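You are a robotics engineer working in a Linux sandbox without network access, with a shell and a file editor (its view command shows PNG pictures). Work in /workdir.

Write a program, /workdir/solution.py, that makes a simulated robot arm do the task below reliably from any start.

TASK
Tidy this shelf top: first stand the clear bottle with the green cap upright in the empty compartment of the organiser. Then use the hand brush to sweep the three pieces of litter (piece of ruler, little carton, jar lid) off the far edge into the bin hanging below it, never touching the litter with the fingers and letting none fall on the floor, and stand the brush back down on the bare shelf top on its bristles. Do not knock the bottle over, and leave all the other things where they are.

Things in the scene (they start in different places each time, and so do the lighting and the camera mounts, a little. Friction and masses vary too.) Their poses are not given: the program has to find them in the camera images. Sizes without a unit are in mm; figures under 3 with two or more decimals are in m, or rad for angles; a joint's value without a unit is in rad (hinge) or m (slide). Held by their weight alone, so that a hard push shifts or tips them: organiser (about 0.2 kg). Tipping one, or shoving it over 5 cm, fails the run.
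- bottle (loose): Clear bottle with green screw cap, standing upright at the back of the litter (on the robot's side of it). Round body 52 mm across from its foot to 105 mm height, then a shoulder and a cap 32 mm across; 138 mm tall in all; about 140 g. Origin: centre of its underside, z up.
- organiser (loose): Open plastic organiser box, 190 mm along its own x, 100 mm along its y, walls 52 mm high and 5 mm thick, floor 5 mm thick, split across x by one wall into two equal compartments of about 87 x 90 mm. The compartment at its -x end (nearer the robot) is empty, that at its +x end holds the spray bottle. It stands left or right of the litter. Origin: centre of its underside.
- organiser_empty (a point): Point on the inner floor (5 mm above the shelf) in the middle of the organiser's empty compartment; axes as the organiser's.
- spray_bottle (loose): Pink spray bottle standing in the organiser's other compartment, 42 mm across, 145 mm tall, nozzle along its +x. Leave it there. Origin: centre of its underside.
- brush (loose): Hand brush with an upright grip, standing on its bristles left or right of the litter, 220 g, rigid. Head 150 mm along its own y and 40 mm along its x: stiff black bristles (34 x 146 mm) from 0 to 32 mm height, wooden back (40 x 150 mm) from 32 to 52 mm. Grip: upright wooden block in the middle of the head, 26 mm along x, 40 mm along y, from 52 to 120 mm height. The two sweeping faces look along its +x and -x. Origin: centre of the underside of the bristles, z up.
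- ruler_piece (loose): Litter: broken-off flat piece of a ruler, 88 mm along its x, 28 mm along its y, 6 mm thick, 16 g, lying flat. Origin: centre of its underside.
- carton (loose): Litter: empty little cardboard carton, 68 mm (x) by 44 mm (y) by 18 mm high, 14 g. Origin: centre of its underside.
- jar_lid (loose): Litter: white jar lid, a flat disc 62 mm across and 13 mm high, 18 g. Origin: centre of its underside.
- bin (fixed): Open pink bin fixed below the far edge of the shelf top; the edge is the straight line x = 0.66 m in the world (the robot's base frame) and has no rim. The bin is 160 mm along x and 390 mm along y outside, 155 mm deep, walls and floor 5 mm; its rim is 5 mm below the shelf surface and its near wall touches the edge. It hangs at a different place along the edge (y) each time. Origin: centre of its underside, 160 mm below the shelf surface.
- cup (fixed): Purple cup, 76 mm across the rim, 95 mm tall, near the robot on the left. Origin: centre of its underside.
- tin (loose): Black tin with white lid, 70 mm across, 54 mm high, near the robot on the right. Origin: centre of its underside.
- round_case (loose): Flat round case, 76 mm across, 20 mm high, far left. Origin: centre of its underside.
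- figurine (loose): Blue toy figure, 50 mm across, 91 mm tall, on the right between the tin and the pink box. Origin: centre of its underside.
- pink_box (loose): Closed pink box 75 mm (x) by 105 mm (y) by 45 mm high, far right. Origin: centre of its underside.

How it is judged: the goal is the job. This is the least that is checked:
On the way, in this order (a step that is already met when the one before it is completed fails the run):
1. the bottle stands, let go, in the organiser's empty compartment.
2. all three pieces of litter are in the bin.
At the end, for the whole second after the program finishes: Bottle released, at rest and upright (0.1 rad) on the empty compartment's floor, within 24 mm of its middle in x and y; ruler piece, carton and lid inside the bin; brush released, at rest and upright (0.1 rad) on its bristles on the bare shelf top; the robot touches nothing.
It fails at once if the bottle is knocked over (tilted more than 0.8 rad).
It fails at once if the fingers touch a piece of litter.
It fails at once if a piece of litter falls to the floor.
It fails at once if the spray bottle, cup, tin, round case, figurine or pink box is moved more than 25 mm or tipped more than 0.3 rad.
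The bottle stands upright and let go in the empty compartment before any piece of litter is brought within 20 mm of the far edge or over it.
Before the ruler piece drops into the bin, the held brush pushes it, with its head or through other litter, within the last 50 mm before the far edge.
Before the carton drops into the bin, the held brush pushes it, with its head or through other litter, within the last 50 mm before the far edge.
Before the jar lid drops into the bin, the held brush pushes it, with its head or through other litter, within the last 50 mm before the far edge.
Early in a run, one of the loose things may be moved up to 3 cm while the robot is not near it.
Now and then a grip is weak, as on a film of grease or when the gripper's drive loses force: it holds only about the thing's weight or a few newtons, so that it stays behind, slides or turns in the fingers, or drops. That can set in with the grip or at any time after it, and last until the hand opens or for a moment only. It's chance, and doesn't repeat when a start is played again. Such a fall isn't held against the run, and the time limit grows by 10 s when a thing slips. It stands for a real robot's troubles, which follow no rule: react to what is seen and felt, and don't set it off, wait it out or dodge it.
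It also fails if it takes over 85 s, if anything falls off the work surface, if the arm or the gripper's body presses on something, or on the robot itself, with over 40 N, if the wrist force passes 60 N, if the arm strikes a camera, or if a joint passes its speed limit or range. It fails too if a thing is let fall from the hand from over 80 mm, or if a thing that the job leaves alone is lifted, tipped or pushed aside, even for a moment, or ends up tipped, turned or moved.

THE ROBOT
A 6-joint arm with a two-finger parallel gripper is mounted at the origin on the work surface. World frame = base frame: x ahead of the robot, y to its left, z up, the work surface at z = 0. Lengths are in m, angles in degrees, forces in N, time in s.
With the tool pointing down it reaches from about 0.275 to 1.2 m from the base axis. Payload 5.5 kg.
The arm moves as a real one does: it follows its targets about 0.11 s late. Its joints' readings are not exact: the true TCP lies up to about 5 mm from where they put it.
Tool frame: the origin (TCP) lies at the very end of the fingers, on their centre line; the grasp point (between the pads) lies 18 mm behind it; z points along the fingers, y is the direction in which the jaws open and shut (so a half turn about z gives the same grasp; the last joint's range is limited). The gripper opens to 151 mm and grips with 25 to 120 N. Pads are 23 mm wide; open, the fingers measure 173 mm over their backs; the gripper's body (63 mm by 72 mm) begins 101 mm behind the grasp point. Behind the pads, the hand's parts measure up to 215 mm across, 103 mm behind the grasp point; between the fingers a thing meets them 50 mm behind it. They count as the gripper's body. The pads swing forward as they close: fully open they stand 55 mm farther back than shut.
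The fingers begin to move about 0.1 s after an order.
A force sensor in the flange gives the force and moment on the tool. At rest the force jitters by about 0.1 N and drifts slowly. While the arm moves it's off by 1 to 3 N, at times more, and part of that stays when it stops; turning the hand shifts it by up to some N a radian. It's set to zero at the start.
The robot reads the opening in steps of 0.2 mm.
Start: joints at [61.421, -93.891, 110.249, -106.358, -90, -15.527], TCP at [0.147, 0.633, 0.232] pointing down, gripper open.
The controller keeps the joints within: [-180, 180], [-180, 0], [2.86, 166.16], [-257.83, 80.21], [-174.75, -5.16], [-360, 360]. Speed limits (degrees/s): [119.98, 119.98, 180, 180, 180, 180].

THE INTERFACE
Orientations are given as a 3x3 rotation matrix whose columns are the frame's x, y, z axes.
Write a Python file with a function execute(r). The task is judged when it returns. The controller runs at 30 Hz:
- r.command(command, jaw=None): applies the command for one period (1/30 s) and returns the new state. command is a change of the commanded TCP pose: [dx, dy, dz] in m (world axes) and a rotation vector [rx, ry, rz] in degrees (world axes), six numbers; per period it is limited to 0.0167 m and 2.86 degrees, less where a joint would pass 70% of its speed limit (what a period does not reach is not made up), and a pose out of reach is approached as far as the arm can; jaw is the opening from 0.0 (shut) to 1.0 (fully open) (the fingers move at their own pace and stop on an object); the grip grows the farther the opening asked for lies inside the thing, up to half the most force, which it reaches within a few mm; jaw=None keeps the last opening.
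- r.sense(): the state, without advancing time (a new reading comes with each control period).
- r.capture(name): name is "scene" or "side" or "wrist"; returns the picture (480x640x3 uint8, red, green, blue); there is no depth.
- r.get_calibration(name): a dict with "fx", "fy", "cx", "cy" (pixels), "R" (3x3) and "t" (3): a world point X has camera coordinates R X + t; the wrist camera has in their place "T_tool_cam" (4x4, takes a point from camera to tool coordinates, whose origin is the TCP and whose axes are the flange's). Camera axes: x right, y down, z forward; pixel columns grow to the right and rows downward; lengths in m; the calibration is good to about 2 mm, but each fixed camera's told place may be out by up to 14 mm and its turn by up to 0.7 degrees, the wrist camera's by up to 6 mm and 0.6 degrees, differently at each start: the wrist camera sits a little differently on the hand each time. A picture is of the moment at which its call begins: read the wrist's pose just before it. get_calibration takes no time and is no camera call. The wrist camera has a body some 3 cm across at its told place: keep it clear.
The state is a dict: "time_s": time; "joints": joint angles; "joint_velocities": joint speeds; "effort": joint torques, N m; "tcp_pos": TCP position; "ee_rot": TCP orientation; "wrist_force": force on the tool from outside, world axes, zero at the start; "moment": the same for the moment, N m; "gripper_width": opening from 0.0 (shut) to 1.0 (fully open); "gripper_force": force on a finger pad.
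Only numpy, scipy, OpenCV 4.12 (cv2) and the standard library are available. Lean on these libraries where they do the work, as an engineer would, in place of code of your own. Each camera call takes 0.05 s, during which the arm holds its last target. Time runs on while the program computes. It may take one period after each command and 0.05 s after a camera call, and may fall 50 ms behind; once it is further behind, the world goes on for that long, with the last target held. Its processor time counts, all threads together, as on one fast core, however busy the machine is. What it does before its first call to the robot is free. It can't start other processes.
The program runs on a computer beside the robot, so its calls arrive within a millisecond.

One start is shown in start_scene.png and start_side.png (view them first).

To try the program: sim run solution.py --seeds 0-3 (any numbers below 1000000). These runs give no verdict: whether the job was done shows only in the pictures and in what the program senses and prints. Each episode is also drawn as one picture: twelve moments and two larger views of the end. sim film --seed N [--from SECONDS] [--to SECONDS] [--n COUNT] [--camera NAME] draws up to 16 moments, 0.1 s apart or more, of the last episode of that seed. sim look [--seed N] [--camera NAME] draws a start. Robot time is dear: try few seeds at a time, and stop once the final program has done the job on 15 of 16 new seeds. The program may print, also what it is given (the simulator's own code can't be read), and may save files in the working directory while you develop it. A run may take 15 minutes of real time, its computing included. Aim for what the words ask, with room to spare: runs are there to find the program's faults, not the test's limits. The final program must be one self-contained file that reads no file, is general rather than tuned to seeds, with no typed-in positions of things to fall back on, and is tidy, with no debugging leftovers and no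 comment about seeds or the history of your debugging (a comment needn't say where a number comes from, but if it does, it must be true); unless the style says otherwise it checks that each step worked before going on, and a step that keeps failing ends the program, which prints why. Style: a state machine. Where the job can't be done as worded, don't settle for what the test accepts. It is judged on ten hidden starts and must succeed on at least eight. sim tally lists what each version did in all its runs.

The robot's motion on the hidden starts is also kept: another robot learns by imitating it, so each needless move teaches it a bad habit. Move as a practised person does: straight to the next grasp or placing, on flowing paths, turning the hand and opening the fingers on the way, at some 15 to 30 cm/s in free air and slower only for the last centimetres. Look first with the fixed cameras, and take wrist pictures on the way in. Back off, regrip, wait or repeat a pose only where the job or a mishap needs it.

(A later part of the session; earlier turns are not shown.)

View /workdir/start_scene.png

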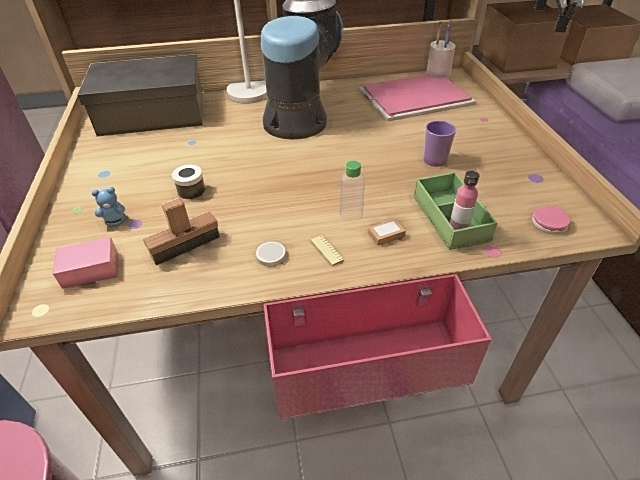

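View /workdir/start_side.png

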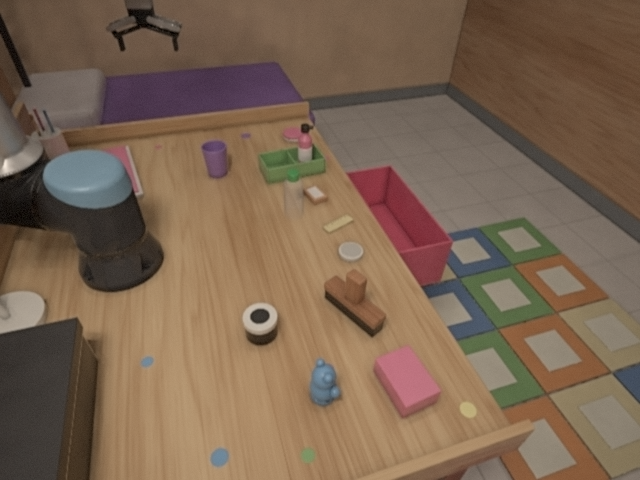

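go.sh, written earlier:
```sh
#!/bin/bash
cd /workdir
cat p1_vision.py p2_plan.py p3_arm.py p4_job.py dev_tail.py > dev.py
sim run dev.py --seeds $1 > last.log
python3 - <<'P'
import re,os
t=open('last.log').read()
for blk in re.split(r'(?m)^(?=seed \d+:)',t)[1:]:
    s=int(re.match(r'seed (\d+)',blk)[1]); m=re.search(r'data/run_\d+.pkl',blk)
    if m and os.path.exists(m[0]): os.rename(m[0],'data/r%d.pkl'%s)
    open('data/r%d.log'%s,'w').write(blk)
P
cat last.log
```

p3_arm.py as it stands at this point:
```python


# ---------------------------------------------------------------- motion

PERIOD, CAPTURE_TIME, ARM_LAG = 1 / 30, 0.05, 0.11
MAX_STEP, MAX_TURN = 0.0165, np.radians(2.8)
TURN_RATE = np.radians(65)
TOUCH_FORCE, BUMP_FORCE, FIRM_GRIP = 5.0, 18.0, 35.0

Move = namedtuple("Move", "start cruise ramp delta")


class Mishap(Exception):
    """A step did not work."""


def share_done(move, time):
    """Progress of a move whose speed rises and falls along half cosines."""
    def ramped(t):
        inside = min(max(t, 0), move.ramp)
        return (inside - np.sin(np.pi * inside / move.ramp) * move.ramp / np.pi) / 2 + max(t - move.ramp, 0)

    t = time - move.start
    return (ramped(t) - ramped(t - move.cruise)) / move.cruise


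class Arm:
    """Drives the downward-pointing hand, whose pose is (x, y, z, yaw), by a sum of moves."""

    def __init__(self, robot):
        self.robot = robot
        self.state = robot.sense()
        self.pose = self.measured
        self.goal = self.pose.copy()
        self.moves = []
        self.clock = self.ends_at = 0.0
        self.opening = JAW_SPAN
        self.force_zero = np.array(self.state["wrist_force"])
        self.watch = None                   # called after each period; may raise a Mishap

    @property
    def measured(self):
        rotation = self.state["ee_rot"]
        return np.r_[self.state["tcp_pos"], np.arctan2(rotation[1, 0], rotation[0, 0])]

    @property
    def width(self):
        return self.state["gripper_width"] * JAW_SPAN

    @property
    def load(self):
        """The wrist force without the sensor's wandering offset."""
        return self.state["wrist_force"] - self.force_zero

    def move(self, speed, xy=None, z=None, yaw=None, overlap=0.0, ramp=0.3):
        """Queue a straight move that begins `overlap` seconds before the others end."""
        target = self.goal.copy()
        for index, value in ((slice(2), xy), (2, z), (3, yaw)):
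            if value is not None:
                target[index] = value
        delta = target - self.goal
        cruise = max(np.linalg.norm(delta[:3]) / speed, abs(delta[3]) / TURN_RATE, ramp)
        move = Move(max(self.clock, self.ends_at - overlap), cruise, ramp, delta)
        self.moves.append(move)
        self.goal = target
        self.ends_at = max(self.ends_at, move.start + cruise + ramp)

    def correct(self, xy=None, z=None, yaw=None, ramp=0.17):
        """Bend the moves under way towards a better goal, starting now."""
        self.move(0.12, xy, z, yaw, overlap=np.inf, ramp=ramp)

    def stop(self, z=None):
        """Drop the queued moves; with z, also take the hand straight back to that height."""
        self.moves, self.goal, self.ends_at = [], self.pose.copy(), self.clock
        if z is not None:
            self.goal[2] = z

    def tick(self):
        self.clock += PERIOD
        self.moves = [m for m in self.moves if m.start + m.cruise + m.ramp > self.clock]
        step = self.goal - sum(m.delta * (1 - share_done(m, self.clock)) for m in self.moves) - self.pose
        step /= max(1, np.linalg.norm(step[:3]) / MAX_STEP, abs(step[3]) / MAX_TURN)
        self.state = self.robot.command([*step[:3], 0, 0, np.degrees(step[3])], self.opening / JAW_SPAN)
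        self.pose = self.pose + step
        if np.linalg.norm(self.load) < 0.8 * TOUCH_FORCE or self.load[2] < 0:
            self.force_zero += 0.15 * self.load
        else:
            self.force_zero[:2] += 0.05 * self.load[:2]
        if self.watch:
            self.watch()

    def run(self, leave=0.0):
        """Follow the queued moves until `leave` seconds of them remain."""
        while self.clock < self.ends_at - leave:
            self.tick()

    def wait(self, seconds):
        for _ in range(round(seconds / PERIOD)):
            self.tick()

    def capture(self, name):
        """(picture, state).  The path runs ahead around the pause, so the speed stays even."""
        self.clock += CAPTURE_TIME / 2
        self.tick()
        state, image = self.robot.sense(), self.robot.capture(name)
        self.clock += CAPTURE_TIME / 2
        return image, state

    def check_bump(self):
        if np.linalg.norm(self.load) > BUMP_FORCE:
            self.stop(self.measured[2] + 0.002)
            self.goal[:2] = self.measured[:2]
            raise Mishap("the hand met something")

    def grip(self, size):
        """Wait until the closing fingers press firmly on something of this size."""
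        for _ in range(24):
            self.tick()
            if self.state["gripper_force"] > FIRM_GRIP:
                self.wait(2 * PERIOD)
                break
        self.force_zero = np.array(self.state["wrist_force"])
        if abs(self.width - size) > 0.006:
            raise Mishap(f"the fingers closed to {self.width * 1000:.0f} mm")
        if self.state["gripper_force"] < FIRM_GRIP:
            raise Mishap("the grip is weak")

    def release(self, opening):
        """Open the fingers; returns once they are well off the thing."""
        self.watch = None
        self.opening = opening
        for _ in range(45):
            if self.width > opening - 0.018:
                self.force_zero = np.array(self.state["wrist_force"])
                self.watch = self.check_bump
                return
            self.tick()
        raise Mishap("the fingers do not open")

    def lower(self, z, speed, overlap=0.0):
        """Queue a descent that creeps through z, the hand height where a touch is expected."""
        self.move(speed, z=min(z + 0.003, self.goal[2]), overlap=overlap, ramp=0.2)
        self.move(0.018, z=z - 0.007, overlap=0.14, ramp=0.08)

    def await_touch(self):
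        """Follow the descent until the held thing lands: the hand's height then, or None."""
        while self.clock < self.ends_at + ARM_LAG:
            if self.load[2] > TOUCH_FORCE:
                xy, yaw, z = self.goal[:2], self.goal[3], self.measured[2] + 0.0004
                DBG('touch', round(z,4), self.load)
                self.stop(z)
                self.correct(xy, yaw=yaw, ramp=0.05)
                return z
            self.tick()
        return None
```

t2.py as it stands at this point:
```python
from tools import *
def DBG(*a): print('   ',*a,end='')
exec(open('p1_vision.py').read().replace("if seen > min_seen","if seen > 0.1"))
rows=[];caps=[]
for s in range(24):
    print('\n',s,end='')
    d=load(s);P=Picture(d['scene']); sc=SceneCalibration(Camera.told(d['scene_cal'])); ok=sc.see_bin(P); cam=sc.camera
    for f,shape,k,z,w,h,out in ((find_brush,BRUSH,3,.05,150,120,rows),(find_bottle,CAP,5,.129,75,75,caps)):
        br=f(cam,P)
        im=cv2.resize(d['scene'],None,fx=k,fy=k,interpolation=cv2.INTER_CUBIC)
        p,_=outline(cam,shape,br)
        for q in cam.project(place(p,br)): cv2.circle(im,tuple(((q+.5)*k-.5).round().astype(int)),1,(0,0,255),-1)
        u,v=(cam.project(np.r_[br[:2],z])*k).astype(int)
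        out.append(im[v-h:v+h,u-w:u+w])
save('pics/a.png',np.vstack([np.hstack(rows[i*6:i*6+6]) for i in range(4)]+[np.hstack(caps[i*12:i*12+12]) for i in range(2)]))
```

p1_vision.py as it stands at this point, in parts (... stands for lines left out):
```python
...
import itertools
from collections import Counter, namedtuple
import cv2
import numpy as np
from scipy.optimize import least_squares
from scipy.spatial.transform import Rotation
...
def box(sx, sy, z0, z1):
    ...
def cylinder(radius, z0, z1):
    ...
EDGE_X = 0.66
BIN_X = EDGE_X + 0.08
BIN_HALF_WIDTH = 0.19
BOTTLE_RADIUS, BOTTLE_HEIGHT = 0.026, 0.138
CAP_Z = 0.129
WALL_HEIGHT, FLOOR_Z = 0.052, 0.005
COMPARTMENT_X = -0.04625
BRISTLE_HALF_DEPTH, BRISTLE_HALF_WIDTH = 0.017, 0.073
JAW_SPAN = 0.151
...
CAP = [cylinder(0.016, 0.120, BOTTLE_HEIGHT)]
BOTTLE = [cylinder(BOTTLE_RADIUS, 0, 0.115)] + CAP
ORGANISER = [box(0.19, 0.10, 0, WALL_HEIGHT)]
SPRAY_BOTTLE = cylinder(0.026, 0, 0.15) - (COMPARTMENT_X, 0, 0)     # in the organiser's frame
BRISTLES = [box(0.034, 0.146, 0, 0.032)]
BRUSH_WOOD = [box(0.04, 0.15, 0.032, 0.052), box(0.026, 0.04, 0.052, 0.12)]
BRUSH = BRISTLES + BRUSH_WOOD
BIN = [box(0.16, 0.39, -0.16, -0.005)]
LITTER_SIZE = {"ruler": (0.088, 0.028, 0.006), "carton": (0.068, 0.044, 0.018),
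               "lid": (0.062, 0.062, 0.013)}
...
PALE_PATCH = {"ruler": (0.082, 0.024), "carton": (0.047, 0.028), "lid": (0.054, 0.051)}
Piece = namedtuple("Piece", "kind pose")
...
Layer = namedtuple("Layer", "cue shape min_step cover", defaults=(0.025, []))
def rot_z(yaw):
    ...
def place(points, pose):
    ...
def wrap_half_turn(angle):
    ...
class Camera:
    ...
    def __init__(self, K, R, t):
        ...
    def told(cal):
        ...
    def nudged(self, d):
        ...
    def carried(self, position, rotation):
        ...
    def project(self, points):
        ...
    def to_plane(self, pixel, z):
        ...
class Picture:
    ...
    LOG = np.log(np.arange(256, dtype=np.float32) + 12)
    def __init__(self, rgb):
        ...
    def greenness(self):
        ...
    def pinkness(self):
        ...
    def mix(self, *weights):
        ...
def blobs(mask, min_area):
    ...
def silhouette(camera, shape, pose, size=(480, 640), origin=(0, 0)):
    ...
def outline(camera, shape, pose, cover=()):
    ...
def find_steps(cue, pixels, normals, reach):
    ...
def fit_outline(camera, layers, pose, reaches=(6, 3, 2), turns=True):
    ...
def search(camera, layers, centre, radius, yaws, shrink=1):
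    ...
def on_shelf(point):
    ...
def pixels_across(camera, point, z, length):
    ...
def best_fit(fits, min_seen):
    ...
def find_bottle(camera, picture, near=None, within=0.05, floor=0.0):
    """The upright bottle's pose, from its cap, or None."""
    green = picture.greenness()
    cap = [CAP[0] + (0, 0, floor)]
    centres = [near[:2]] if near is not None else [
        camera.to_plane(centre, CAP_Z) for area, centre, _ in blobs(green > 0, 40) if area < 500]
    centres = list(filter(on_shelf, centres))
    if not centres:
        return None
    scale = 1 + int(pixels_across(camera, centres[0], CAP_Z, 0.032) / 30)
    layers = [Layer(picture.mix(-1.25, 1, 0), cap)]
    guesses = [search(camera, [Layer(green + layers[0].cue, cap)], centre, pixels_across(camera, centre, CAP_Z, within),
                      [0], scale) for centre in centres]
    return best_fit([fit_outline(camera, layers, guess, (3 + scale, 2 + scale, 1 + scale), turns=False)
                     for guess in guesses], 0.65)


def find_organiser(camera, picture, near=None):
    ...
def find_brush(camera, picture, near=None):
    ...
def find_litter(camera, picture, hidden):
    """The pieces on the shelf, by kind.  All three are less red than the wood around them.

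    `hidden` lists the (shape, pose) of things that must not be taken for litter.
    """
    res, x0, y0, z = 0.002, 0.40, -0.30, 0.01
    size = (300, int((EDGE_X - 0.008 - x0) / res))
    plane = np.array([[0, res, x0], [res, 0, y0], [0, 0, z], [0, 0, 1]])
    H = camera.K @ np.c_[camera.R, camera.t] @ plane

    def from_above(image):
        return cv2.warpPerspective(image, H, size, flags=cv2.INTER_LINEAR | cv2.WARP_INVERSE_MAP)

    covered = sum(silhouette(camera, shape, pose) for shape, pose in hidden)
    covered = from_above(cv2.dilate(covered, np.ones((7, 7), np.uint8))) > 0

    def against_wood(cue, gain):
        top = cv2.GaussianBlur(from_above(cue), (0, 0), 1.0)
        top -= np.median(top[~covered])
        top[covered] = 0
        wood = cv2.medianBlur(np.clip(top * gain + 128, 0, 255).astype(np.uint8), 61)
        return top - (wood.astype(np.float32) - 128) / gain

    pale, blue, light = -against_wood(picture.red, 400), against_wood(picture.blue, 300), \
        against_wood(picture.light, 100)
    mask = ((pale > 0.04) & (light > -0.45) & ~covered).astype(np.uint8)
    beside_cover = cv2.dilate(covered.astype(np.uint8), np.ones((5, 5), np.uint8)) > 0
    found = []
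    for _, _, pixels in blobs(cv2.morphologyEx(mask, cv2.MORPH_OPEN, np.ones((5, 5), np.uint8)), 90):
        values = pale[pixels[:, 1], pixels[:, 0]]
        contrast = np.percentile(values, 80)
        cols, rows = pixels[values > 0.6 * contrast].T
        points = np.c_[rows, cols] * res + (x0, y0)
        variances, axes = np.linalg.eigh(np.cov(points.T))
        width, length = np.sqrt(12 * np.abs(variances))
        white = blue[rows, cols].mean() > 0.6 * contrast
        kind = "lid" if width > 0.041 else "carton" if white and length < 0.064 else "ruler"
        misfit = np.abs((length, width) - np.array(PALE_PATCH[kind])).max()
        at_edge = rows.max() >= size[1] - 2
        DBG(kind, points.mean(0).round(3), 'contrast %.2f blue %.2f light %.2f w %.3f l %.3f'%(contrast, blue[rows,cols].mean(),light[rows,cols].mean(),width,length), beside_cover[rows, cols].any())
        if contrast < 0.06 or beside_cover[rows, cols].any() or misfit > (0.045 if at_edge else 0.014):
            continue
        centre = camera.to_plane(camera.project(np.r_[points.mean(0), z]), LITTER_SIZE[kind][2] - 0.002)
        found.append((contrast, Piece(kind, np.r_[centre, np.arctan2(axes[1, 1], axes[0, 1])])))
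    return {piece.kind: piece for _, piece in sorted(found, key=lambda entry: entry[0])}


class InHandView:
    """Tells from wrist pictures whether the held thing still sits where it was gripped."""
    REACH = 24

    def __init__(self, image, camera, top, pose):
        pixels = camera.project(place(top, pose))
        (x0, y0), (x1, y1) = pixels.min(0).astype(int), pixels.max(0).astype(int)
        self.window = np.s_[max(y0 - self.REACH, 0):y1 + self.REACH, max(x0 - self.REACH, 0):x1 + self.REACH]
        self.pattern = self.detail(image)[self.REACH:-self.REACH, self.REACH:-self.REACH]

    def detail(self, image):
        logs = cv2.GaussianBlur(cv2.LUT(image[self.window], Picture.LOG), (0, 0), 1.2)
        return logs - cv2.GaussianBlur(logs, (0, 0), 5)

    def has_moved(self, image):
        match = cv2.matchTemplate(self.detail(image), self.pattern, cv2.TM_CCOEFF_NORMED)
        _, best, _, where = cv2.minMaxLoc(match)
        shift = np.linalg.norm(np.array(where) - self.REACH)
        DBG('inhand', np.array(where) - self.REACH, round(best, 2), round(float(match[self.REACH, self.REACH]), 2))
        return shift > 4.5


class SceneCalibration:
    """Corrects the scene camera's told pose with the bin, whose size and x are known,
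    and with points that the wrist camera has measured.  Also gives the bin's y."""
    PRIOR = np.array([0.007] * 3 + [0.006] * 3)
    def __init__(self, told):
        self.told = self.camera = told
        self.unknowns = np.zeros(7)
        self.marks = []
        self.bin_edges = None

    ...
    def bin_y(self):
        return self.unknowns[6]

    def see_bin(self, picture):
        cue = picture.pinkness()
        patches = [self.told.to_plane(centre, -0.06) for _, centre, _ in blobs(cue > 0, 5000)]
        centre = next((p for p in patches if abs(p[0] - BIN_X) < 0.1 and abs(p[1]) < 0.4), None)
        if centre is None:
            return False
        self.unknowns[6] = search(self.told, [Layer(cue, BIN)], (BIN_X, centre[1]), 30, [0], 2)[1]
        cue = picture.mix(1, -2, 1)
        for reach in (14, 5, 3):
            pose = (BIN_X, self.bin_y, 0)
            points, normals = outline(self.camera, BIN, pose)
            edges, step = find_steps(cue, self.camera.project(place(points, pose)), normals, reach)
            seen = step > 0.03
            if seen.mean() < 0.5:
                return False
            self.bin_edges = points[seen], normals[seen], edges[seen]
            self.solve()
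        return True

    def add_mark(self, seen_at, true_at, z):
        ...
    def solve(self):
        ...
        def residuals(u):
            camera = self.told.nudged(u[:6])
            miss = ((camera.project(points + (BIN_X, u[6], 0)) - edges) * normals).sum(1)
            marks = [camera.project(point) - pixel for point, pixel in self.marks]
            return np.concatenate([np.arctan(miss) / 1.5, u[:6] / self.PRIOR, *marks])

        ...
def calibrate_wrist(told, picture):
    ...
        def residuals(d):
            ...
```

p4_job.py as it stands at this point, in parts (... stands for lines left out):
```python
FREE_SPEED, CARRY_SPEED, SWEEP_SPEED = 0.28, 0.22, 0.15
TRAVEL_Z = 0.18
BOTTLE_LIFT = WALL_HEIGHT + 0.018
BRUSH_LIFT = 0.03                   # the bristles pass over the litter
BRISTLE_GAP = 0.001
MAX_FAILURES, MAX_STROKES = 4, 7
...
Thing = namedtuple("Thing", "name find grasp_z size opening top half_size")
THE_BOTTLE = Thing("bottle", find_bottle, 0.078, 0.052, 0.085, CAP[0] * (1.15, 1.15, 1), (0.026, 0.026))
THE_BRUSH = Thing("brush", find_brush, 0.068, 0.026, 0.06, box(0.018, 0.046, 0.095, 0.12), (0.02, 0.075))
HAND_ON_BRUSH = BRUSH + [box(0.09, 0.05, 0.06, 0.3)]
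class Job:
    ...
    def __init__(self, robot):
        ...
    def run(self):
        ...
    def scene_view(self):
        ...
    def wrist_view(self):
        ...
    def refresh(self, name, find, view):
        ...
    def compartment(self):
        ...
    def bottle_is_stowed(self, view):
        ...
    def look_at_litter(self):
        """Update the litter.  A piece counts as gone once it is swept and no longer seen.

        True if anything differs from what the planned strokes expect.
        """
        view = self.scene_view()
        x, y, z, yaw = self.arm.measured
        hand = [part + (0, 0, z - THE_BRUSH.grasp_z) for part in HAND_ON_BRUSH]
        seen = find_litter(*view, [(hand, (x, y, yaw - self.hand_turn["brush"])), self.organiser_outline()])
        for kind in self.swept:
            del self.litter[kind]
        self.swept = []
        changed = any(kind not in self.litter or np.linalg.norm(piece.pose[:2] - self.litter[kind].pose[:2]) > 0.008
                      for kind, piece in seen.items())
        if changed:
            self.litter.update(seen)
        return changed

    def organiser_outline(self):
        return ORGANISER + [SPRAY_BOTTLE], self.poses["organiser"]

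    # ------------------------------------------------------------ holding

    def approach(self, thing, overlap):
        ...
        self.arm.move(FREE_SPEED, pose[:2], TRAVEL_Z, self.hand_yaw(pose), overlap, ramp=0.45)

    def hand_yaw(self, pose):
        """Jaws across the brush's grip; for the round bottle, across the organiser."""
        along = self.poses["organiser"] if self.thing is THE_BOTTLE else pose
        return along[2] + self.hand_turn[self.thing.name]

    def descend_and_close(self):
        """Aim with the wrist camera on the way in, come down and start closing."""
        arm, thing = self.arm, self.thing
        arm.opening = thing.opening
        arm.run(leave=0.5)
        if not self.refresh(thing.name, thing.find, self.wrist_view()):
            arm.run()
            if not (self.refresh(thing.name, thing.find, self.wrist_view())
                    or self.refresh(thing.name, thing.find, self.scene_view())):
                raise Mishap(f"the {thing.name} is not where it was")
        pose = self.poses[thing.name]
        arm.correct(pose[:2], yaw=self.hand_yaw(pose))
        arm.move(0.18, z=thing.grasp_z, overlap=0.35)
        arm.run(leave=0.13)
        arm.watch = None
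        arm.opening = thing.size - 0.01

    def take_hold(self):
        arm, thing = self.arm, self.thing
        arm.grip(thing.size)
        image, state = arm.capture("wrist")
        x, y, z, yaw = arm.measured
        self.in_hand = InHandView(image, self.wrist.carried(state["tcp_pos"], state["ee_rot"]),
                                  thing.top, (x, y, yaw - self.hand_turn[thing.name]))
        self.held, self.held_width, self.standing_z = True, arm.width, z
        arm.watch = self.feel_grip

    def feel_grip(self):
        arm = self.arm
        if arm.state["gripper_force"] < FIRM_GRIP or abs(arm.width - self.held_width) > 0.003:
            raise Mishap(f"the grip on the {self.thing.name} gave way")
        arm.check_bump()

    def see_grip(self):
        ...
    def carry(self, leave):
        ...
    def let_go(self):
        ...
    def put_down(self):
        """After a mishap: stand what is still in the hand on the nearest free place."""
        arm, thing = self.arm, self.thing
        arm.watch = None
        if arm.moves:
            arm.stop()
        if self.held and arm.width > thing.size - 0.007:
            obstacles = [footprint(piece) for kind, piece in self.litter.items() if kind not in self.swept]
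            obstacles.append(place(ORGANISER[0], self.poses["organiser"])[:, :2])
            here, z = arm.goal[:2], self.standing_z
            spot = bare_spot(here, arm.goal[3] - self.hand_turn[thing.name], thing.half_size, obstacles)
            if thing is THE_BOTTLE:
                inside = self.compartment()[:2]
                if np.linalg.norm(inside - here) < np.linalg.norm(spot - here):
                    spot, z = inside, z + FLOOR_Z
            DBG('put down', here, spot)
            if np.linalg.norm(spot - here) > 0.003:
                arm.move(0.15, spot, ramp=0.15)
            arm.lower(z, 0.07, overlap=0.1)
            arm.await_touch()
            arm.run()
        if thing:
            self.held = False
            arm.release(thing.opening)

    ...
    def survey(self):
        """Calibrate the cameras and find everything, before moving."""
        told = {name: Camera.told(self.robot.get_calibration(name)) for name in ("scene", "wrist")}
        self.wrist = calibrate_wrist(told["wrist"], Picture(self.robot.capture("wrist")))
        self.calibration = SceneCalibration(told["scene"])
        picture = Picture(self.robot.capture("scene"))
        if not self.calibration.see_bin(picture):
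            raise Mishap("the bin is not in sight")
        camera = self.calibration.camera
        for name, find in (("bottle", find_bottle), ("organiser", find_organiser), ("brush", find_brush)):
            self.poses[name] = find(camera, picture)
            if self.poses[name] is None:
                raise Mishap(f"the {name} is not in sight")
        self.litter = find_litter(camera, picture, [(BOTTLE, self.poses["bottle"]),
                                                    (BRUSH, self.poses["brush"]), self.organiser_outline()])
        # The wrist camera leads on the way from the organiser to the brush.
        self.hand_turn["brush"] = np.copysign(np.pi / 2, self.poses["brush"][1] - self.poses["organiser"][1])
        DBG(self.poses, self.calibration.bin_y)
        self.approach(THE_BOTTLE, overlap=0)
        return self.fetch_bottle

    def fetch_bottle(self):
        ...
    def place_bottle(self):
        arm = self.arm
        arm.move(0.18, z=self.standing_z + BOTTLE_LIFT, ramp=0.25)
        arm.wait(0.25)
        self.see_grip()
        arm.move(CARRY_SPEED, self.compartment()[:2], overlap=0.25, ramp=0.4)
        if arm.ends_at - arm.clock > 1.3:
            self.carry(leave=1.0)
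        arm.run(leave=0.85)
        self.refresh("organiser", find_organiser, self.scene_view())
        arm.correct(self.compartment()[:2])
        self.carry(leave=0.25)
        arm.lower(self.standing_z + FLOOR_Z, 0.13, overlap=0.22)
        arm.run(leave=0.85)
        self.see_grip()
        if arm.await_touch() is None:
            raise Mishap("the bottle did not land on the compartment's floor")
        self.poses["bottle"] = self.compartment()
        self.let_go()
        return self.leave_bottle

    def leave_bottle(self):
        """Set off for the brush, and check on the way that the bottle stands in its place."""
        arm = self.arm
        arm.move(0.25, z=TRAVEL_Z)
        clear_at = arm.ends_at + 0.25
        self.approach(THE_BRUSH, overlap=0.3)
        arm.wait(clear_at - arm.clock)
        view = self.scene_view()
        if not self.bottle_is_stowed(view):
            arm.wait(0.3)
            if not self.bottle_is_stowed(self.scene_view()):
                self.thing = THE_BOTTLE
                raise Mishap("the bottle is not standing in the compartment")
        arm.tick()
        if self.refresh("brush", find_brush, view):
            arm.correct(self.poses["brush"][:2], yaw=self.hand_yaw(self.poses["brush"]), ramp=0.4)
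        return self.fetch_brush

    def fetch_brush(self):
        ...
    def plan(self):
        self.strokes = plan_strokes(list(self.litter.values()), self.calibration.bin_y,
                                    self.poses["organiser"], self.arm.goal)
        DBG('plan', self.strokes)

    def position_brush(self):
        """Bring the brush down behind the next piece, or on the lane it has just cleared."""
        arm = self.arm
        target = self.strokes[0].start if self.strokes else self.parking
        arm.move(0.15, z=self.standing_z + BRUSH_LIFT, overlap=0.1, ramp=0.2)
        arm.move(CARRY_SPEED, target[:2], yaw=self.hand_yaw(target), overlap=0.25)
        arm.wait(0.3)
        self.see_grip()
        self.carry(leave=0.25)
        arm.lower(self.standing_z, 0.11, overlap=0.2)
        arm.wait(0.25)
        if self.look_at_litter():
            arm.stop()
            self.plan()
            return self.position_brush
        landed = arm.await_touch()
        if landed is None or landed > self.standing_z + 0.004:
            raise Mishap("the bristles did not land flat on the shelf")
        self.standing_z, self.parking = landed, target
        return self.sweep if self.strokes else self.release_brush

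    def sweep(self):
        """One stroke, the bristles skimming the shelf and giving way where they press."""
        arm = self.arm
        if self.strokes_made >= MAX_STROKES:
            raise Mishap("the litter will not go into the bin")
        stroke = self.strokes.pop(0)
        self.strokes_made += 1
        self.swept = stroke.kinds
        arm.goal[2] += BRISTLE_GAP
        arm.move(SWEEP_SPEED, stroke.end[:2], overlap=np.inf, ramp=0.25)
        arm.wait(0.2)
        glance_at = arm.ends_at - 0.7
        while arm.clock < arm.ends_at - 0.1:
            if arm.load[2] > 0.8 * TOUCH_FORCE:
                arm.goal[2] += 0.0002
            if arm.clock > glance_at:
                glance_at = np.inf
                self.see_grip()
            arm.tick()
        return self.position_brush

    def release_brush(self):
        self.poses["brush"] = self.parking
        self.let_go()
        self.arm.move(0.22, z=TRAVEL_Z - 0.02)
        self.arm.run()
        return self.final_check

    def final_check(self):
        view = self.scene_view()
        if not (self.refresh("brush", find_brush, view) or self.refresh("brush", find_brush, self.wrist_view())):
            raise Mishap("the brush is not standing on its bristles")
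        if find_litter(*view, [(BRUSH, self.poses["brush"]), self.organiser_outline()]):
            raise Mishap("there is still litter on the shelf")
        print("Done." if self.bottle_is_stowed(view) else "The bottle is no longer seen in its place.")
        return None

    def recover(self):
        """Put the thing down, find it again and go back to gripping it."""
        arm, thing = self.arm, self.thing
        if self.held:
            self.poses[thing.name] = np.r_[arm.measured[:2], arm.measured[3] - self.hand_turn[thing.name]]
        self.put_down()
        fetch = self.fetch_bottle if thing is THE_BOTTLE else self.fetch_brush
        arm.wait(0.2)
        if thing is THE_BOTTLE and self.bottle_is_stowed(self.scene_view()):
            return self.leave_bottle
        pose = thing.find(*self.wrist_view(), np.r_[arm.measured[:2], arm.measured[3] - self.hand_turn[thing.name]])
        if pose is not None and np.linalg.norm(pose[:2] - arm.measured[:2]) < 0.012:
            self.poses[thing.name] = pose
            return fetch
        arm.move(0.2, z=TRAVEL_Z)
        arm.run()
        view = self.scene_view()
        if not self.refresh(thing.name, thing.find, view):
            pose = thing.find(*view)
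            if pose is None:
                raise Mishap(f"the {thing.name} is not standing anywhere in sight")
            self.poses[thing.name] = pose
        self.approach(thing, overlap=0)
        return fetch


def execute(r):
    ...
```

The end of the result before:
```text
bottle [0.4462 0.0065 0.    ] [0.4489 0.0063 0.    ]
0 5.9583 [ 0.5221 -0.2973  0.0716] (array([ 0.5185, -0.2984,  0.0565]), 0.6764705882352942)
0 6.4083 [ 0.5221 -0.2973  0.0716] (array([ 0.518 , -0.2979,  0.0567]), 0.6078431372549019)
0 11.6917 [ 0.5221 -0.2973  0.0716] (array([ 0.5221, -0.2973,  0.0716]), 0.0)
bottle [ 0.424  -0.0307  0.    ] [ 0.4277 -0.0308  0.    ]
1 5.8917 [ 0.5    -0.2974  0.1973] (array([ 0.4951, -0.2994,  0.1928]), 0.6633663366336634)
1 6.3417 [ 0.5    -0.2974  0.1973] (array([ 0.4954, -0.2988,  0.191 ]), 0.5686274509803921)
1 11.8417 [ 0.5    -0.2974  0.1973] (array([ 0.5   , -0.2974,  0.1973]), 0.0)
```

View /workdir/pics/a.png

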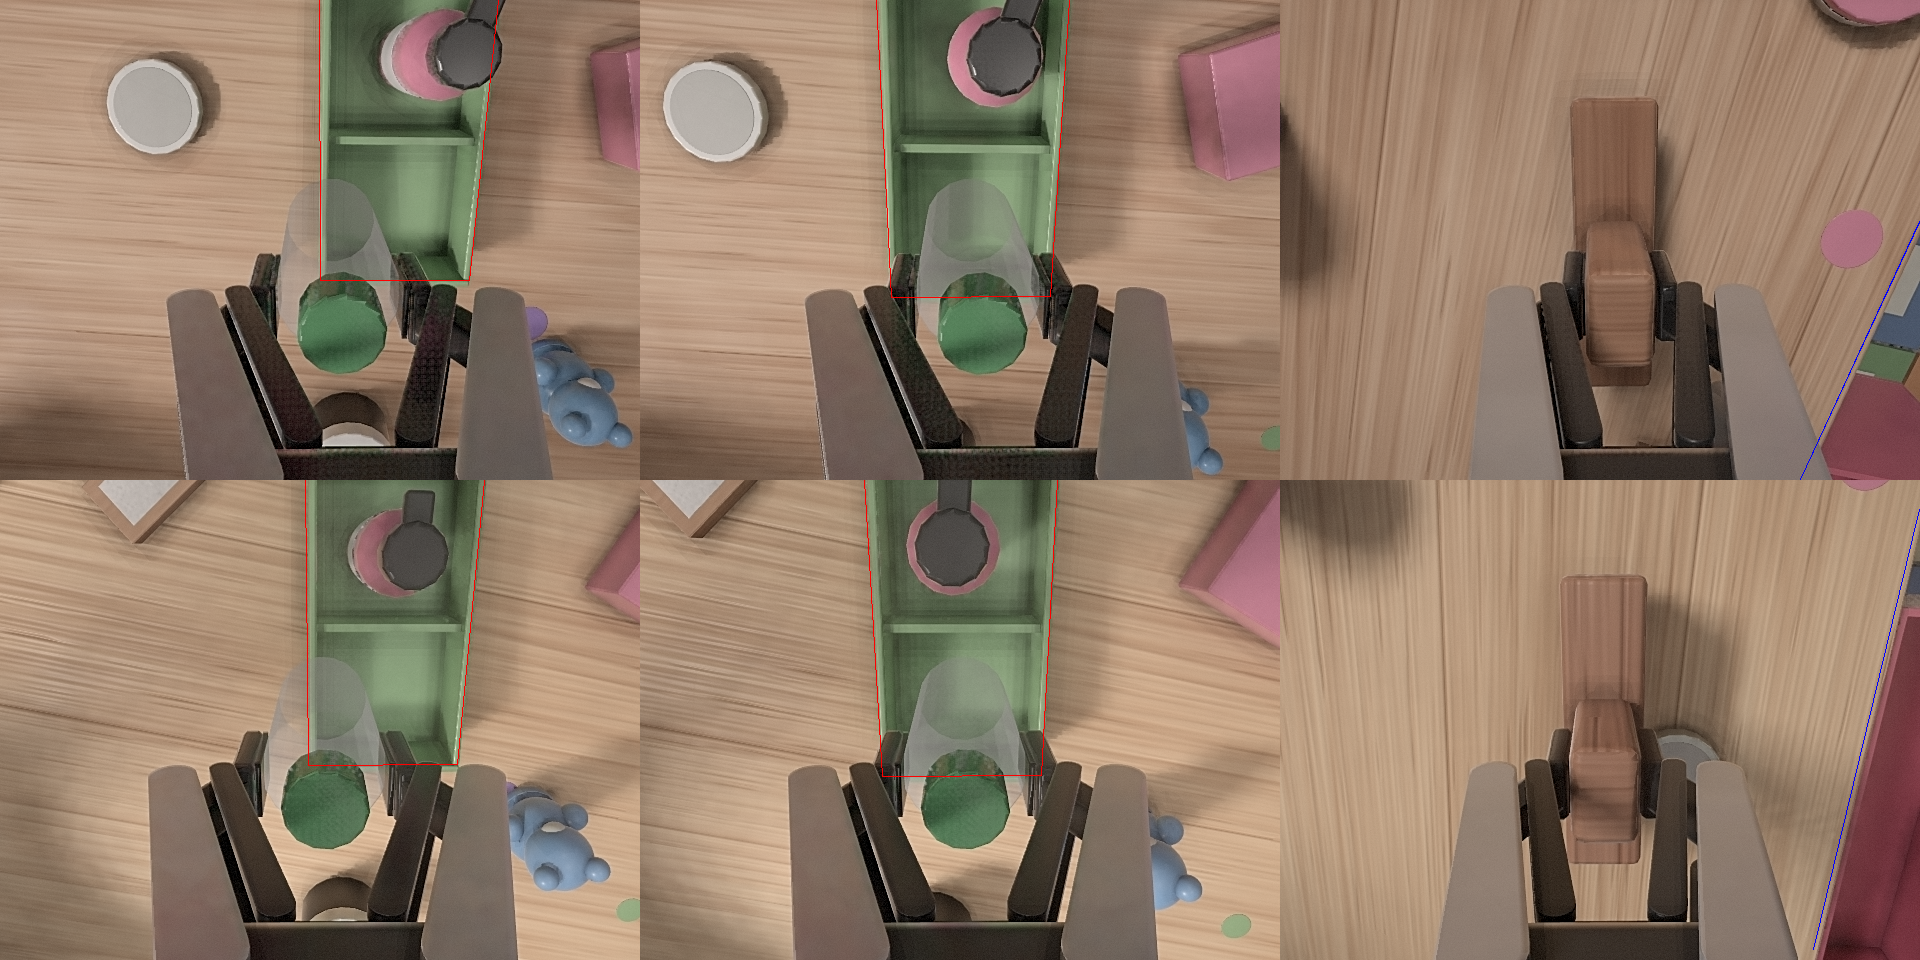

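```bash
cd /workdir; python3 - <<'E'
def sub(s,a,b):
    assert a in s, a
    return s.replace(a,b)
s=open('p3_arm.py').read()
s=sub(s,"TOUCH_FORCE, BUMP_FORCE, FIRM_GRIP = 5.0, 18.0, 35.0","TOUCH_FORCE, BUMP_FORCE, FIRM_GRIP = 4.0, 18.0, 45.0")
s=sub(s,"        self.watch = None                   #","        self.landing = False                # a descent is waiting for its touch\n        self.landed_z, self.landed_at = None, -np.inf\n        self.watch = None                   #")
s=sub(s,"        if z is not None:\n            self.goal[2] = z\n","        self.landing = False\n        if z is not None:\n            self.goal[2] = z\n")
a=s.index("        if np.linalg.norm(self.load) < 0.8"); b=s.index("        if self.watch:")
s=s[:a]+'''        if self.landing and self.load[2] > TOUCH_FORCE and self.landing_from < self.clock:
            self.landed_z, self.landed_at = self.measured[2] + 0.0003, self.clock
            DBG('touch', round(self.landed_z,4), self.load)
            self.stop(self.landed_z)
        self.force_zero += np.where(np.abs(self.load) < TOUCH_FORCE, 0.12, (0.06, 0.06, 0)) * self.load
'''+s[b:]
s=sub(s,"if np.linalg.norm(self.load) > BUMP_FORCE:","if np.linalg.norm(self.load) > BUMP_FORCE and self.clock > self.landed_at + 0.2:")
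a=s.index("    def lower(")
s=s[:a]+'''    def lower(self, z, overlap, doubt=0.0):
        """Queue a descent that stops at a touch, expected at hand height z or up to `doubt` above."""
        self.move(0.13, z=min(z + doubt + 0.003, self.goal[2]), overlap=overlap, ramp=0.2)
        self.landing, self.landing_from, self.landed_z = True, self.moves[-1].start + 0.15, None
        self.move(0.024 if doubt else 0.013, z=z - 0.008, overlap=0.12, ramp=0.08)

    def await_touch(self):
        """Follow the descent: the hand's height where the held thing landed, or None."""
        while self.landing and self.clock < self.ends_at + ARM_LAG:
            self.tick()
        self.landing = False
        return self.landed_z
'''
s=s.replace("self.landed_z, self.landed_at = None, -np.inf","self.landing_from, self.landed_z, self.landed_at = 0.0, None, -np.inf")
open('p3_arm.py','w').write(s)

s=open('p1_vision.py').read()
s=sub(s,'''    return best_fit([fit_outline(camera, layers, guess, (3 + scale, 2 + scale, 1 + scale), turns=False)
                     for guess in guesses], 0.65)''','''    fits = [fit_outline(camera, layers, guess, (3 + scale, 2 + scale, 1 + scale), turns=False)
            for guess in guesses]
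    DBG('capgreen', [round(float(np.mean(green[silhouette(camera, cap, f[0]) > 0] > 0)),2) for f in fits])
    fits = [fit for fit in fits if np.mean(green[silhouette(camera, cap, fit[0]) > 0] > 0) > 0.3]
    return best_fit(fits, 0.75 if near is None else 0.55)''')
s=sub(s,"return shift > 4.5","in_place = match[self.REACH, self.REACH]\n        return shift > 4.5 and (best > in_place + 0.1 or in_place < 0.15)")
s=sub(s,"    PRIOR = np.array([0.007] * 3 + [0.006] * 3)","    # Spread of the unknowns: the camera's shift and turn, and the bin's x as the arm reckons it.\n    PRIOR = np.array([0.007] * 3 + [0.006] * 3 + [0.003])")
s=s.replace("np.zeros(7)","np.zeros(8)").replace("self.unknowns[6]","self.unknowns[7]").replace("pose = (BIN_X, self.bin_y, 0)","pose = (BIN_X + self.unknowns[6], self.bin_y, 0)").replace("(BIN_X, u[6], 0)","(BIN_X + u[6], u[7], 0)").replace("u[:6] / self.PRIOR","u[:7] / self.PRIOR")
s=sub(s,"marks = [camera.project(point) - pixel for","marks = [2 * (camera.project(point) - pixel) for")
open('p1_vision.py','w').write(s)

s=open('p4_job.py').read()
s=sub(s,"        if changed:\n            self.litter.update(seen)\n","        self.litter.update(seen)\n")
s=sub(s,'''        if arm.state["gripper_force"] < FIRM_GRIP or''','''        if arm.state["gripper_force"] < FIRM_GRIP or''')
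s=sub(s,"arm.lower(z, 0.07, overlap=0.1)","arm.lower(z, overlap=0.1, doubt=0.027)")
s=sub(s,"arm.lower(self.standing_z + FLOOR_Z, 0.13, overlap=0.22)\n        arm.run(leave=0.85)\n","arm.lower(self.standing_z + FLOOR_Z, overlap=0.22)\n        arm.wait(0.3)\n")
s=sub(s,"arm.lower(self.standing_z, 0.11, overlap=0.2)","arm.lower(self.standing_z, overlap=0.2)")
s=sub(s,"        if arm.moves:\n            arm.stop()\n","        if arm.moves:\n            arm.stop()\n        self.reckon_pushed_litter()\n")
s=sub(s,"            obstacles = [footprint(piece) for kind, piece in self.litter.items() if kind not in self.swept]\n","            obstacles = [footprint(piece) for piece in self.litter.values()]\n")
s=sub(s,"    def organiser_outline(self):",'''    def reckon_pushed_litter(self):
        """After a broken-off stroke, its pieces lie against the brush or have gone over."""
        for kind in self.swept:
            piece = self.litter.pop(kind)
            ahead = rot_z(self.pushed_to[2])[:, 0]
            face = self.pushed_to[:2] @ ahead[:2] + BRISTLE_HALF_DEPTH
            pose = piece.pose + ahead * max(0, face - (footprint(piece) @ ahead[:2]).min())
            if pose[0] < EDGE_X + 0.015:
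                self.litter[kind] = Piece(kind, pose)
        self.swept = []

    def organiser_outline(self):''')
s=sub(s,"        self.swept = stroke.kinds\n","        self.swept, self.pushed_to = stroke.kinds, stroke.start\n")
s=sub(s,"            arm.tick()\n        return self.position_brush","            arm.tick()\n            self.pushed_to = np.r_[arm.pose[:2], stroke.end[2]]\n        self.pushed_to = stroke.end\n        return self.position_brush")
s=sub(s,"if arm.load[2] > 0.8 * TOUCH_FORCE:","if arm.load[2] > TOUCH_FORCE:")
s=sub(s,'''        if find_litter(*view, [(BRUSH, self.poses["brush"]), self.organiser_outline()]):
''','''        self.litter = find_litter(*view, [(BRUSH, self.poses["brush"]), self.organiser_outline()])
        if self.litter:
''')
s=sub(s,'''        if self.held:
            self.poses[thing.name] = np.r_[arm.measured[:2], arm.measured[3] - self.hand_turn[thing.name]]
        self.put_down()
        fetch = self.fetch_bottle if thing is THE_BOTTLE else self.fetch_brush
        arm.wait(0.2)
        if thing is THE_BOTTLE and self.bottle_is_stowed(self.scene_view()):
            return self.leave_bottle
        pose = thing.find(*self.wrist_view(), np.r_[arm.measured[:2], arm.measured[3] - self.hand_turn[thing.name]])
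        if pose is not None and np.linalg.norm(pose[:2] - arm.measured[:2]) < 0.012:
            self.poses[thing.name] = pose
            return fetch
''','''        was_held = self.held
        self.put_down()
        arm.wait(0.15)
        if was_held:
            self.poses[thing.name] = self.pose_in_hand()
        if thing is THE_BOTTLE and self.bottle_is_stowed(self.scene_view()):
            return self.leave_bottle
        if thing is THE_BRUSH and was_held and not self.litter:
            return self.release_brush
        fetch = self.fetch_bottle if thing is THE_BOTTLE else self.fetch_brush
        if (self.refresh(thing.name, thing.find, self.wrist_view())
                and np.linalg.norm(self.poses[thing.name][:2] - arm.measured[:2]) < 0.012):
            return fetch
''')
s=sub(s,'''        self.poses["brush"] = self.parking
        self.let_go()''','''        self.poses["brush"] = self.pose_in_hand()
        self.let_go()''')
s=sub(s,"    def descend_and_close(self):",'''    def pose_in_hand(self):
        x, y, _, yaw = self.arm.measured
        return np.array([x, y, wrap_half_turn(yaw - self.hand_turn[self.thing.name])])

    def descend_and_close(self):''')
s=sub(s,'''        x, y, z, yaw = self.arm.measured
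        hand = [part + (0, 0, z - THE_BRUSH.grasp_z) for part in HAND_ON_BRUSH]
        seen = find_litter(*view, [(hand, (x, y, yaw - self.hand_turn["brush"])), self.organiser_outline()])''','''        hand = [part + (0, 0, self.arm.measured[2] - THE_BRUSH.grasp_z) for part in HAND_ON_BRUSH]
        seen = find_litter(*view, [(hand, self.pose_in_hand()), self.organiser_outline()])''')
s=sub(s,'''        x, y, z, yaw = arm.measured
        self.in_hand = InHandView(image, self.wrist.carried(state["tcp_pos"], state["ee_rot"]),
                                  thing.top, (x, y, yaw - self.hand_turn[thing.name]))
        self.held, self.held_width, self.standing_z = True, arm.width, z''','''        camera = self.wrist.carried(state["tcp_pos"], state["ee_rot"])
        self.in_hand = InHandView(image, camera, thing.top, self.pose_in_hand())
        self.held, self.held_width, self.standing_z = True, arm.width, arm.measured[2]''')
s=sub(s,"DBG('plan', self.strokes)","DBG('plan', [(k.kinds, round(np.degrees(k.start[2]))) for k in self.strokes])")
s=sub(s,"DBG(self.poses,","DBG(str(self.poses),")
open('p4_job.py','w').write(s)
E
./go.sh 0-3 | grep -v -e "seen \[" -e contrast
```

```text
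seed 0: ran (24.71 s, 0.19 s of it while the program computed)
  peaks (forces smoothed over 0.04 s; joint_speed as a share of its limit): {'wrist_N': 16.16, 'joint_speed': 0.34}
  printed:
    Done.
     0.00 STATE survey
     0.00 wrist 0.93 [-2.1 -2.4 -1.4  0.5 -0.3 -4.8]
     0.00 capgreen [0.64]
     0.00 {'bottle': array([0.4493, 0.0073, 0.    ]), 'organiser': array([ 0.5221, -0.296 ,  0.0733]), 'brush': array([0.4819, 0.3027, 0.2937])} -0.03094549460766176
     0.00 STATE fetch_bottle
     2.72 capgreen [0.91]
     2.72 refresh bottle [0.4462 0.0065 0.    ]
     3.73 capgreen [0.62]
     3.73 mark [0.4495 0.0072 0.    ]
     4.02 refresh organiser [ 0.52   -0.2973  0.0727]
     4.02 STATE place_bottle
     4.37 inhand [0 0] 0.98 0.98
     4.82 inhand [0 0] 0.97 0.97
     5.23 inhand [0 0] 0.97 0.97
     5.45 refresh organiser [ 0.5198 -0.2972  0.0711]
     5.97 inhand [0 0] 0.9 0.9
     6.35 inhand [0 0] 0.91 0.91
     7.00 touch 0.0838 [-1.4749  2.6567  7.917 ]
     7.20 STATE leave_bottle
     8.17 refresh organiser [ 0.5201 -0.2972  0.07  ]
     8.17 capgreen [0.79]
     8.17 stowed [ 0.478  -0.2992  0.    ] [ 0.4739 -0.3004  0.    ]
     8.25 refresh brush [0.4796 0.3018 0.2967]
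     8.25 STATE fetch_brush
     9.75 refresh brush [0.4843 0.3003 0.2384]
    10.80 plan cost 4.918946749636415
    10.80 plan [(['carton'], -18), (['ruler'], 0), (['lid'], 0)]
    11.08 STATE position_brush
    11.47 inhand [0 0] 0.99 0.99
    11.95 inhand [0 0] 0.5 0.5
    12.68 touch 0.0686 [-1.7735 -0.2547 11.163 ]
    12.68 STATE sweep
    13.42 inhand [-1  0] 0.41 0.4
    14.00 STATE position_brush
    14.33 inhand [-1  0] 0.45 0.43
    14.72 inhand [ -3 -14] 0.37 0.33
    15.10 inhand [0 0] 0.65 0.65
    15.87 touch 0.0686 [-2.295   1.605  14.3052]
    15.87 STATE sweep
    16.63 inhand [0 0] 0.78 0.78
    17.22 STATE position_brush
    17.55 inhand [1 0] 0.63 0.62
    18.03 inhand [0 0] 0.76 0.76
    18.48 inhand [0 0] 0.86 0.86
    19.25 touch 0.0686 [-2.9755  3.0204 16.1735]
    19.25 STATE sweep
    20.02 inhand [0 0] 0.84 0.84
    20.60 STATE position_brush
    20.93 inhand [0 0] 0.74 0.74
    21.58 inhand [0 0] 0.86 0.86
    22.32 touch 0.0687 [-0.8145  1.4924  7.5173]
    22.32 STATE release_brush
    23.25 STATE final_check
    23.28 refresh brush [ 0.4577 -0.1335  0.0091]
    23.28 refresh organiser [ 0.5197 -0.2971  0.0708]
    23.28 capgreen [0.71]
    23.28 stowed [ 0.4781 -0.2992  0.    ] [ 0.4736 -0.3004  0.    ]
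    data/run_98480046.pkl
seed 1: ran (33.59 s, 0.11 s of it while the program computed)
  peaks (forces smoothed over 0.04 s; joint_speed as a share of its limit): {'wrist_N': 33.88, 'joint_speed': 0.37}
  printed:
    place_bottle: the grip on the bottle gave way
    position_brush: the grip on the brush gave way
    position_brush: the bristles did not land flat on the shelf
    Done.
     0.00 STATE survey
     0.00 wrist 0.92 [ 3.1 -1.3 -2.   0.6 -2.3 -4.4]
     0.00 capgreen [0.81]
     0.00 {'bottle': array([ 0.4295, -0.0266,  0.    ]), 'organiser': array([ 0.5014, -0.2929,  0.196 ]), 'brush': array([0.5299, 0.2884, 0.246 ])} 0.053602366180946666
     0.00 STATE fetch_bottle
     2.77 capgreen [0.86]
     2.77 refresh bottle [ 0.424  -0.0308  0.    ]
     3.79 capgreen [0.8]
     3.79 mark [ 0.4298 -0.027   0.    ]
     4.08 refresh organiser [ 0.4974 -0.2974  0.1977]
     4.08 STATE place_bottle
     4.42 inhand [0 0] 0.98 0.98
     4.81 inhand [0 0] 0.97 0.97
     5.16 inhand [0 0] 0.95 0.95
     5.38 refresh organiser [ 0.4975 -0.2975  0.1972]
     5.89 inhand [0 0] 0.88 0.88
     6.04 MISHAP the grip on the bottle gave way
     6.04 STATE recover
     6.04 put down [ 0.4518 -0.3039] [ 0.4521 -0.3066]
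     7.91 touch 0.0814 [-4.3343  5.284  28.1446]
     8.31 refresh organiser [ 0.4975 -0.2974  0.1967]
     8.31 capgreen [0.86]
     8.31 stowed [ 0.4554 -0.303   0.    ] [ 0.4521 -0.3065  0.    ]
     8.31 STATE leave_bottle
     9.32 refresh organiser [ 0.4974 -0.2974  0.1973]
     9.32 capgreen [0.85]
     9.32 stowed [ 0.4552 -0.303   0.    ] [ 0.4521 -0.3065  0.    ]
     9.41 refresh brush [0.5266 0.2845 0.2419]
     9.41 STATE fetch_brush
    10.88 refresh brush [0.5311 0.2847 0.178 ]
    11.96 plan cost 5.219907037778884
    11.96 plan [(['lid'], 0), (['ruler'], 0), (['carton'], 28)]
    12.24 STATE position_brush
    12.62 inhand [0 0] 0.99 0.99
    13.07 MISHAP the grip on the brush gave way
    13.07 STATE recover
    13.07 put down [0.486  0.1889] [0.461  0.1889]
    14.91 touch 0.0698 [-1.2825 -0.1517  4.6187]
    15.31 refresh brush [0.4605 0.1882 0.0678]
    15.31 STATE fetch_brush
    15.39 refresh brush [0.4605 0.1882 0.0678]
    16.11 plan cost 4.8534394072604226
    16.11 plan [(['lid'], 0), (['ruler'], 0), (['carton'], 28)]
    16.39 STATE position_brush
    16.77 inhand [0 0] 0.99 0.99
    16.93 inhand [0 0] 0.98 0.98
    18.32 MISHAP the bristles did not land flat on the shelf
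    18.32 STATE recover
    18.32 put down [0.4587 0.1309] [0.4587 0.1309]
    19.29 refresh brush [ 0.4586  0.1309 -0.0006]
    19.29 STATE fetch_brush
    19.38 refresh brush [ 0.4586  0.1309 -0.0007]
    20.06 plan cost 4.707807829384351
    20.06 plan [(['lid'], 0), (['ruler'], 0), (['carton'], 28)]
    20.38 STATE position_brush
    20.76 inhand [0 0] 0.99 0.99
    20.91 inhand [0 0] 0.99 0.99
    21.64 touch 0.0686 [-0.3373  0.534   7.3232]
    21.64 STATE sweep
    22.41 inhand [0 0] 0.96 0.96
    22.96 STATE position_brush
    23.29 inhand [0 0] 0.92 0.92
    23.68 inhand [0 0] 0.98 0.98
    24.02 inhand [0 0] 0.95 0.95
    24.79 touch 0.0686 [-5.2844  2.3042 17.5728]
    24.79 STATE sweep
    25.52 inhand [0 0] 0.93 0.93
    26.11 STATE position_brush
    26.44 inhand [0 0] 0.96 0.96
    26.89 inhand [0 0] 0.71 0.71
    27.31 inhand [1 0] 0.68 0.67
    28.07 touch 0.0686 [-0.5101  5.1308 12.8908]
    28.07 STATE sweep
    28.94 inhand [1 0] 0.69 0.66
    29.49 STATE position_brush
    29.82 inhand [1 0] 0.7 0.68
    30.51 inhand [1 0] 0.68 0.66
    31.27 touch 0.0686 [-0.1086  0.8027 12.1876]
    31.27 STATE release_brush
    32.21 STATE final_check
    32.24 refresh brush [ 0.4774 -0.1491  0.5444]
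    32.24 refresh organiser [ 0.4975 -0.2975  0.1987]
    32.24 capgreen [0.84]
    32.24 stowed [ 0.4553 -0.303   0.    ] [ 0.4521 -0.3066  0.    ]
    data/run_94041182.pkl
seed 2: ran (24.79 s, 0.11 s of it while the program computed)
  peaks (forces smoothed over 0.04 s; joint_speed as a share of its limit): {'wrist_N': 18.59, 'joint_speed': 0.33}
  printed:
    Done.
     0.00 STATE survey
     0.00 wrist 0.93 [-1.7 -2.8 -4.1  0.6  1.3  5.9]
     0.00 capgreen [0.74]
     0.00 {'bottle': array([0.4539, 0.0556, 0.    ]), 'organiser': array([ 0.4771, -0.29  , -0.1775]), 'brush': array([0.488 , 0.3061, 0.0044])} -0.014499889616639174
     0.00 STATE fetch_bottle
     2.54 capgreen [0.94]
     2.54 refresh bottle [0.4504 0.0419 0.    ]
     3.56 capgreen [0.75]
     3.56 mark [0.454  0.0555 0.    ]
     3.84 refresh organiser [ 0.4741 -0.3046 -0.1745]
     3.84 STATE place_bottle
     4.19 inhand [0 0] 0.98 0.98
     4.71 inhand [0 0] 0.98 0.98
     5.19 inhand [0 0] 0.97 0.97
     5.44 refresh organiser [ 0.474  -0.3045 -0.1751]
     5.96 inhand [0 0] 0.91 0.91
     6.34 inhand [0 0] 0.84 0.84
     6.96 touch 0.0838 [-0.8741  4.8357  7.2263]
     7.16 STATE leave_bottle
     8.12 refresh organiser [ 0.4739 -0.3047 -0.1739]
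     8.12 capgreen [0.9]
     8.12 stowed [ 0.433  -0.2939  0.    ] [ 0.4284 -0.2967  0.    ]
     8.21 refresh brush [0.4851 0.2919 0.0075]
     8.21 STATE fetch_brush
     9.71 refresh brush [ 0.4882  0.2946 -0.0286]
    10.79 plan cost 5.048536634071165
    10.79 plan [(['ruler'], -12), (['lid'], 0), (['carton'], 0)]
    11.07 STATE position_brush
    11.46 inhand [0 0] 1.0 1.0
    12.01 inhand [0 0] 0.98 0.98
    12.74 touch 0.0686 [-3.155   0.5386  8.7114]
    12.74 STATE sweep
    13.81 inhand [-1  0] 0.98 0.98
    14.36 STATE position_brush
    14.69 inhand [-1  0] 0.97 0.96
    15.07 inhand [-1  0] 0.97 0.97
    15.46 inhand [0 0] 0.97 0.97
    16.23 touch 0.0686 [-4.5689  2.3298 15.868 ]
    16.23 STATE sweep
    16.96 inhand [0 0] 0.97 0.97
    17.51 STATE position_brush
    17.84 inhand [0 0] 0.97 0.97
    18.26 inhand [0 0] 0.96 0.96
    18.64 inhand [0 0] 0.95 0.95
    19.38 touch 0.0687 [-1.9594  2.501  10.2633]
    19.38 STATE sweep
    20.14 inhand [0 0] 0.95 0.95
    20.73 STATE position_brush
    21.06 inhand [0 0] 0.94 0.94
    21.71 inhand [0 0] 0.95 0.95
    22.48 touch 0.0686 [-5.4954  4.5622 19.3044]
    22.48 STATE release_brush
    23.41 STATE final_check
    23.44 refresh brush [ 0.4678 -0.0988 -0.0039]
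    23.44 refresh organiser [ 0.4738 -0.3046 -0.1735]
    23.44 capgreen [0.83]
    23.44 stowed [ 0.4333 -0.2939  0.    ] [ 0.4283 -0.2966  0.    ]
    data/run_103069420.pkl
seed 3: ran (24.87 s, 0.19 s of it while the program computed)
  peaks (forces smoothed over 0.04 s; joint_speed as a share of its limit): {'wrist_N': 14.67, 'joint_speed': 0.34}
  printed:
    Done.
     0.00 STATE survey
     0.00 wrist 0.92 [-0.6  0.7  0.4  1.3 -0.5 -1.3]
     0.00 capgreen [0.85]
     0.00 {'bottle': array([0.4329, 0.0389, 0.    ]), 'organiser': array([ 0.5103,  0.2818, -0.0166]), 'brush': array([ 0.4829, -0.2864, -0.1941])} -0.030275419346084253
     0.00 STATE fetch_bottle
     2.58 capgreen [0.98]
     2.58 refresh bottle [0.429  0.0343 0.    ]
     3.59 capgreen [0.86]
     3.59 mark [0.4329 0.0389 0.    ]
     3.88 refresh organiser [ 0.5074  0.2771 -0.019 ]
     3.88 STATE place_bottle
     4.22 inhand [0 0] 0.99 0.99
     4.81 inhand [0 0] 0.97 0.97
     5.03 refresh organiser [ 0.5074  0.2772 -0.0151]
     5.54 inhand [0 0] 0.95 0.95
     5.92 inhand [0 0] 0.94 0.94
     6.54 touch 0.0838 [-3.9529 -1.5478  8.902 ]
     6.74 STATE leave_bottle
     7.71 refresh organiser [ 0.5075  0.2772 -0.014 ]
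     7.71 capgreen [0.89]
     7.71 stowed [0.4612 0.2737 0.    ] [0.4612 0.2778 0.    ]
     7.79 refresh brush [ 0.4815 -0.2917 -0.2205]
     7.79 STATE fetch_brush
     9.16 refresh brush [ 0.4819 -0.292  -0.2026]
    10.21 plan cost 5.525390105961083
    10.21 plan [(['lid'], -2), (['carton'], 0), (['ruler'], -22)]
    10.49 STATE position_brush
    10.88 inhand [0 0] 0.99 0.99
    11.46 inhand [0 0] 0.9 0.9
    12.22 touch 0.0685 [-3.9231  2.4454 11.5266]
    12.22 STATE sweep
    13.03 inhand [0 0] 0.86 0.86
    13.57 STATE position_brush
    13.91 inhand [0 0] 0.91 0.91
    14.29 inhand [0 0] 0.86 0.86
    14.68 inhand [0 0] 0.8 0.8
    15.41 touch 0.0686 [-5.4612  1.8656 16.4141]
    15.41 STATE sweep
    16.07 inhand [0 0] 0.79 0.79
    16.66 STATE position_brush
    16.99 inhand [0 0] 0.82 0.82
    17.48 inhand [0 0] 0.89 0.89
    17.96 inhand [0 0] 0.94 0.94
    18.73 touch 0.0686 [-4.4165  0.0899 16.601 ]
    18.73 STATE sweep
    19.89 inhand [0 0] 0.93 0.93
    20.48 STATE position_brush
    20.81 inhand [0 0] 0.91 0.91
    21.26 inhand [0 0] 0.93 0.93
    21.71 inhand [0 0] 0.95 0.95
    22.48 touch 0.0686 [-1.2484  0.1123 12.9232]
    22.48 STATE release_brush
    23.41 STATE final_check
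    23.44 refresh brush [ 0.4349  0.1322 -0.3807]
    23.44 refresh organiser [ 0.5073  0.2769 -0.0109]
    23.44 capgreen [0.89]
    23.44 stowed [0.4611 0.2737 0.    ] [0.4611 0.2774 0.    ]
    data/run_92196731.pkl
seed 0 drawn, picture: /workdir/pics/film_33_0.png
seed 1 drawn, picture: /workdir/pics/film_33_1.png
seed 2 drawn, picture: /workdir/pics/film_33_2.png
seed 3 drawn, picture: /workdir/pics/film_33_3.png
4 run
```

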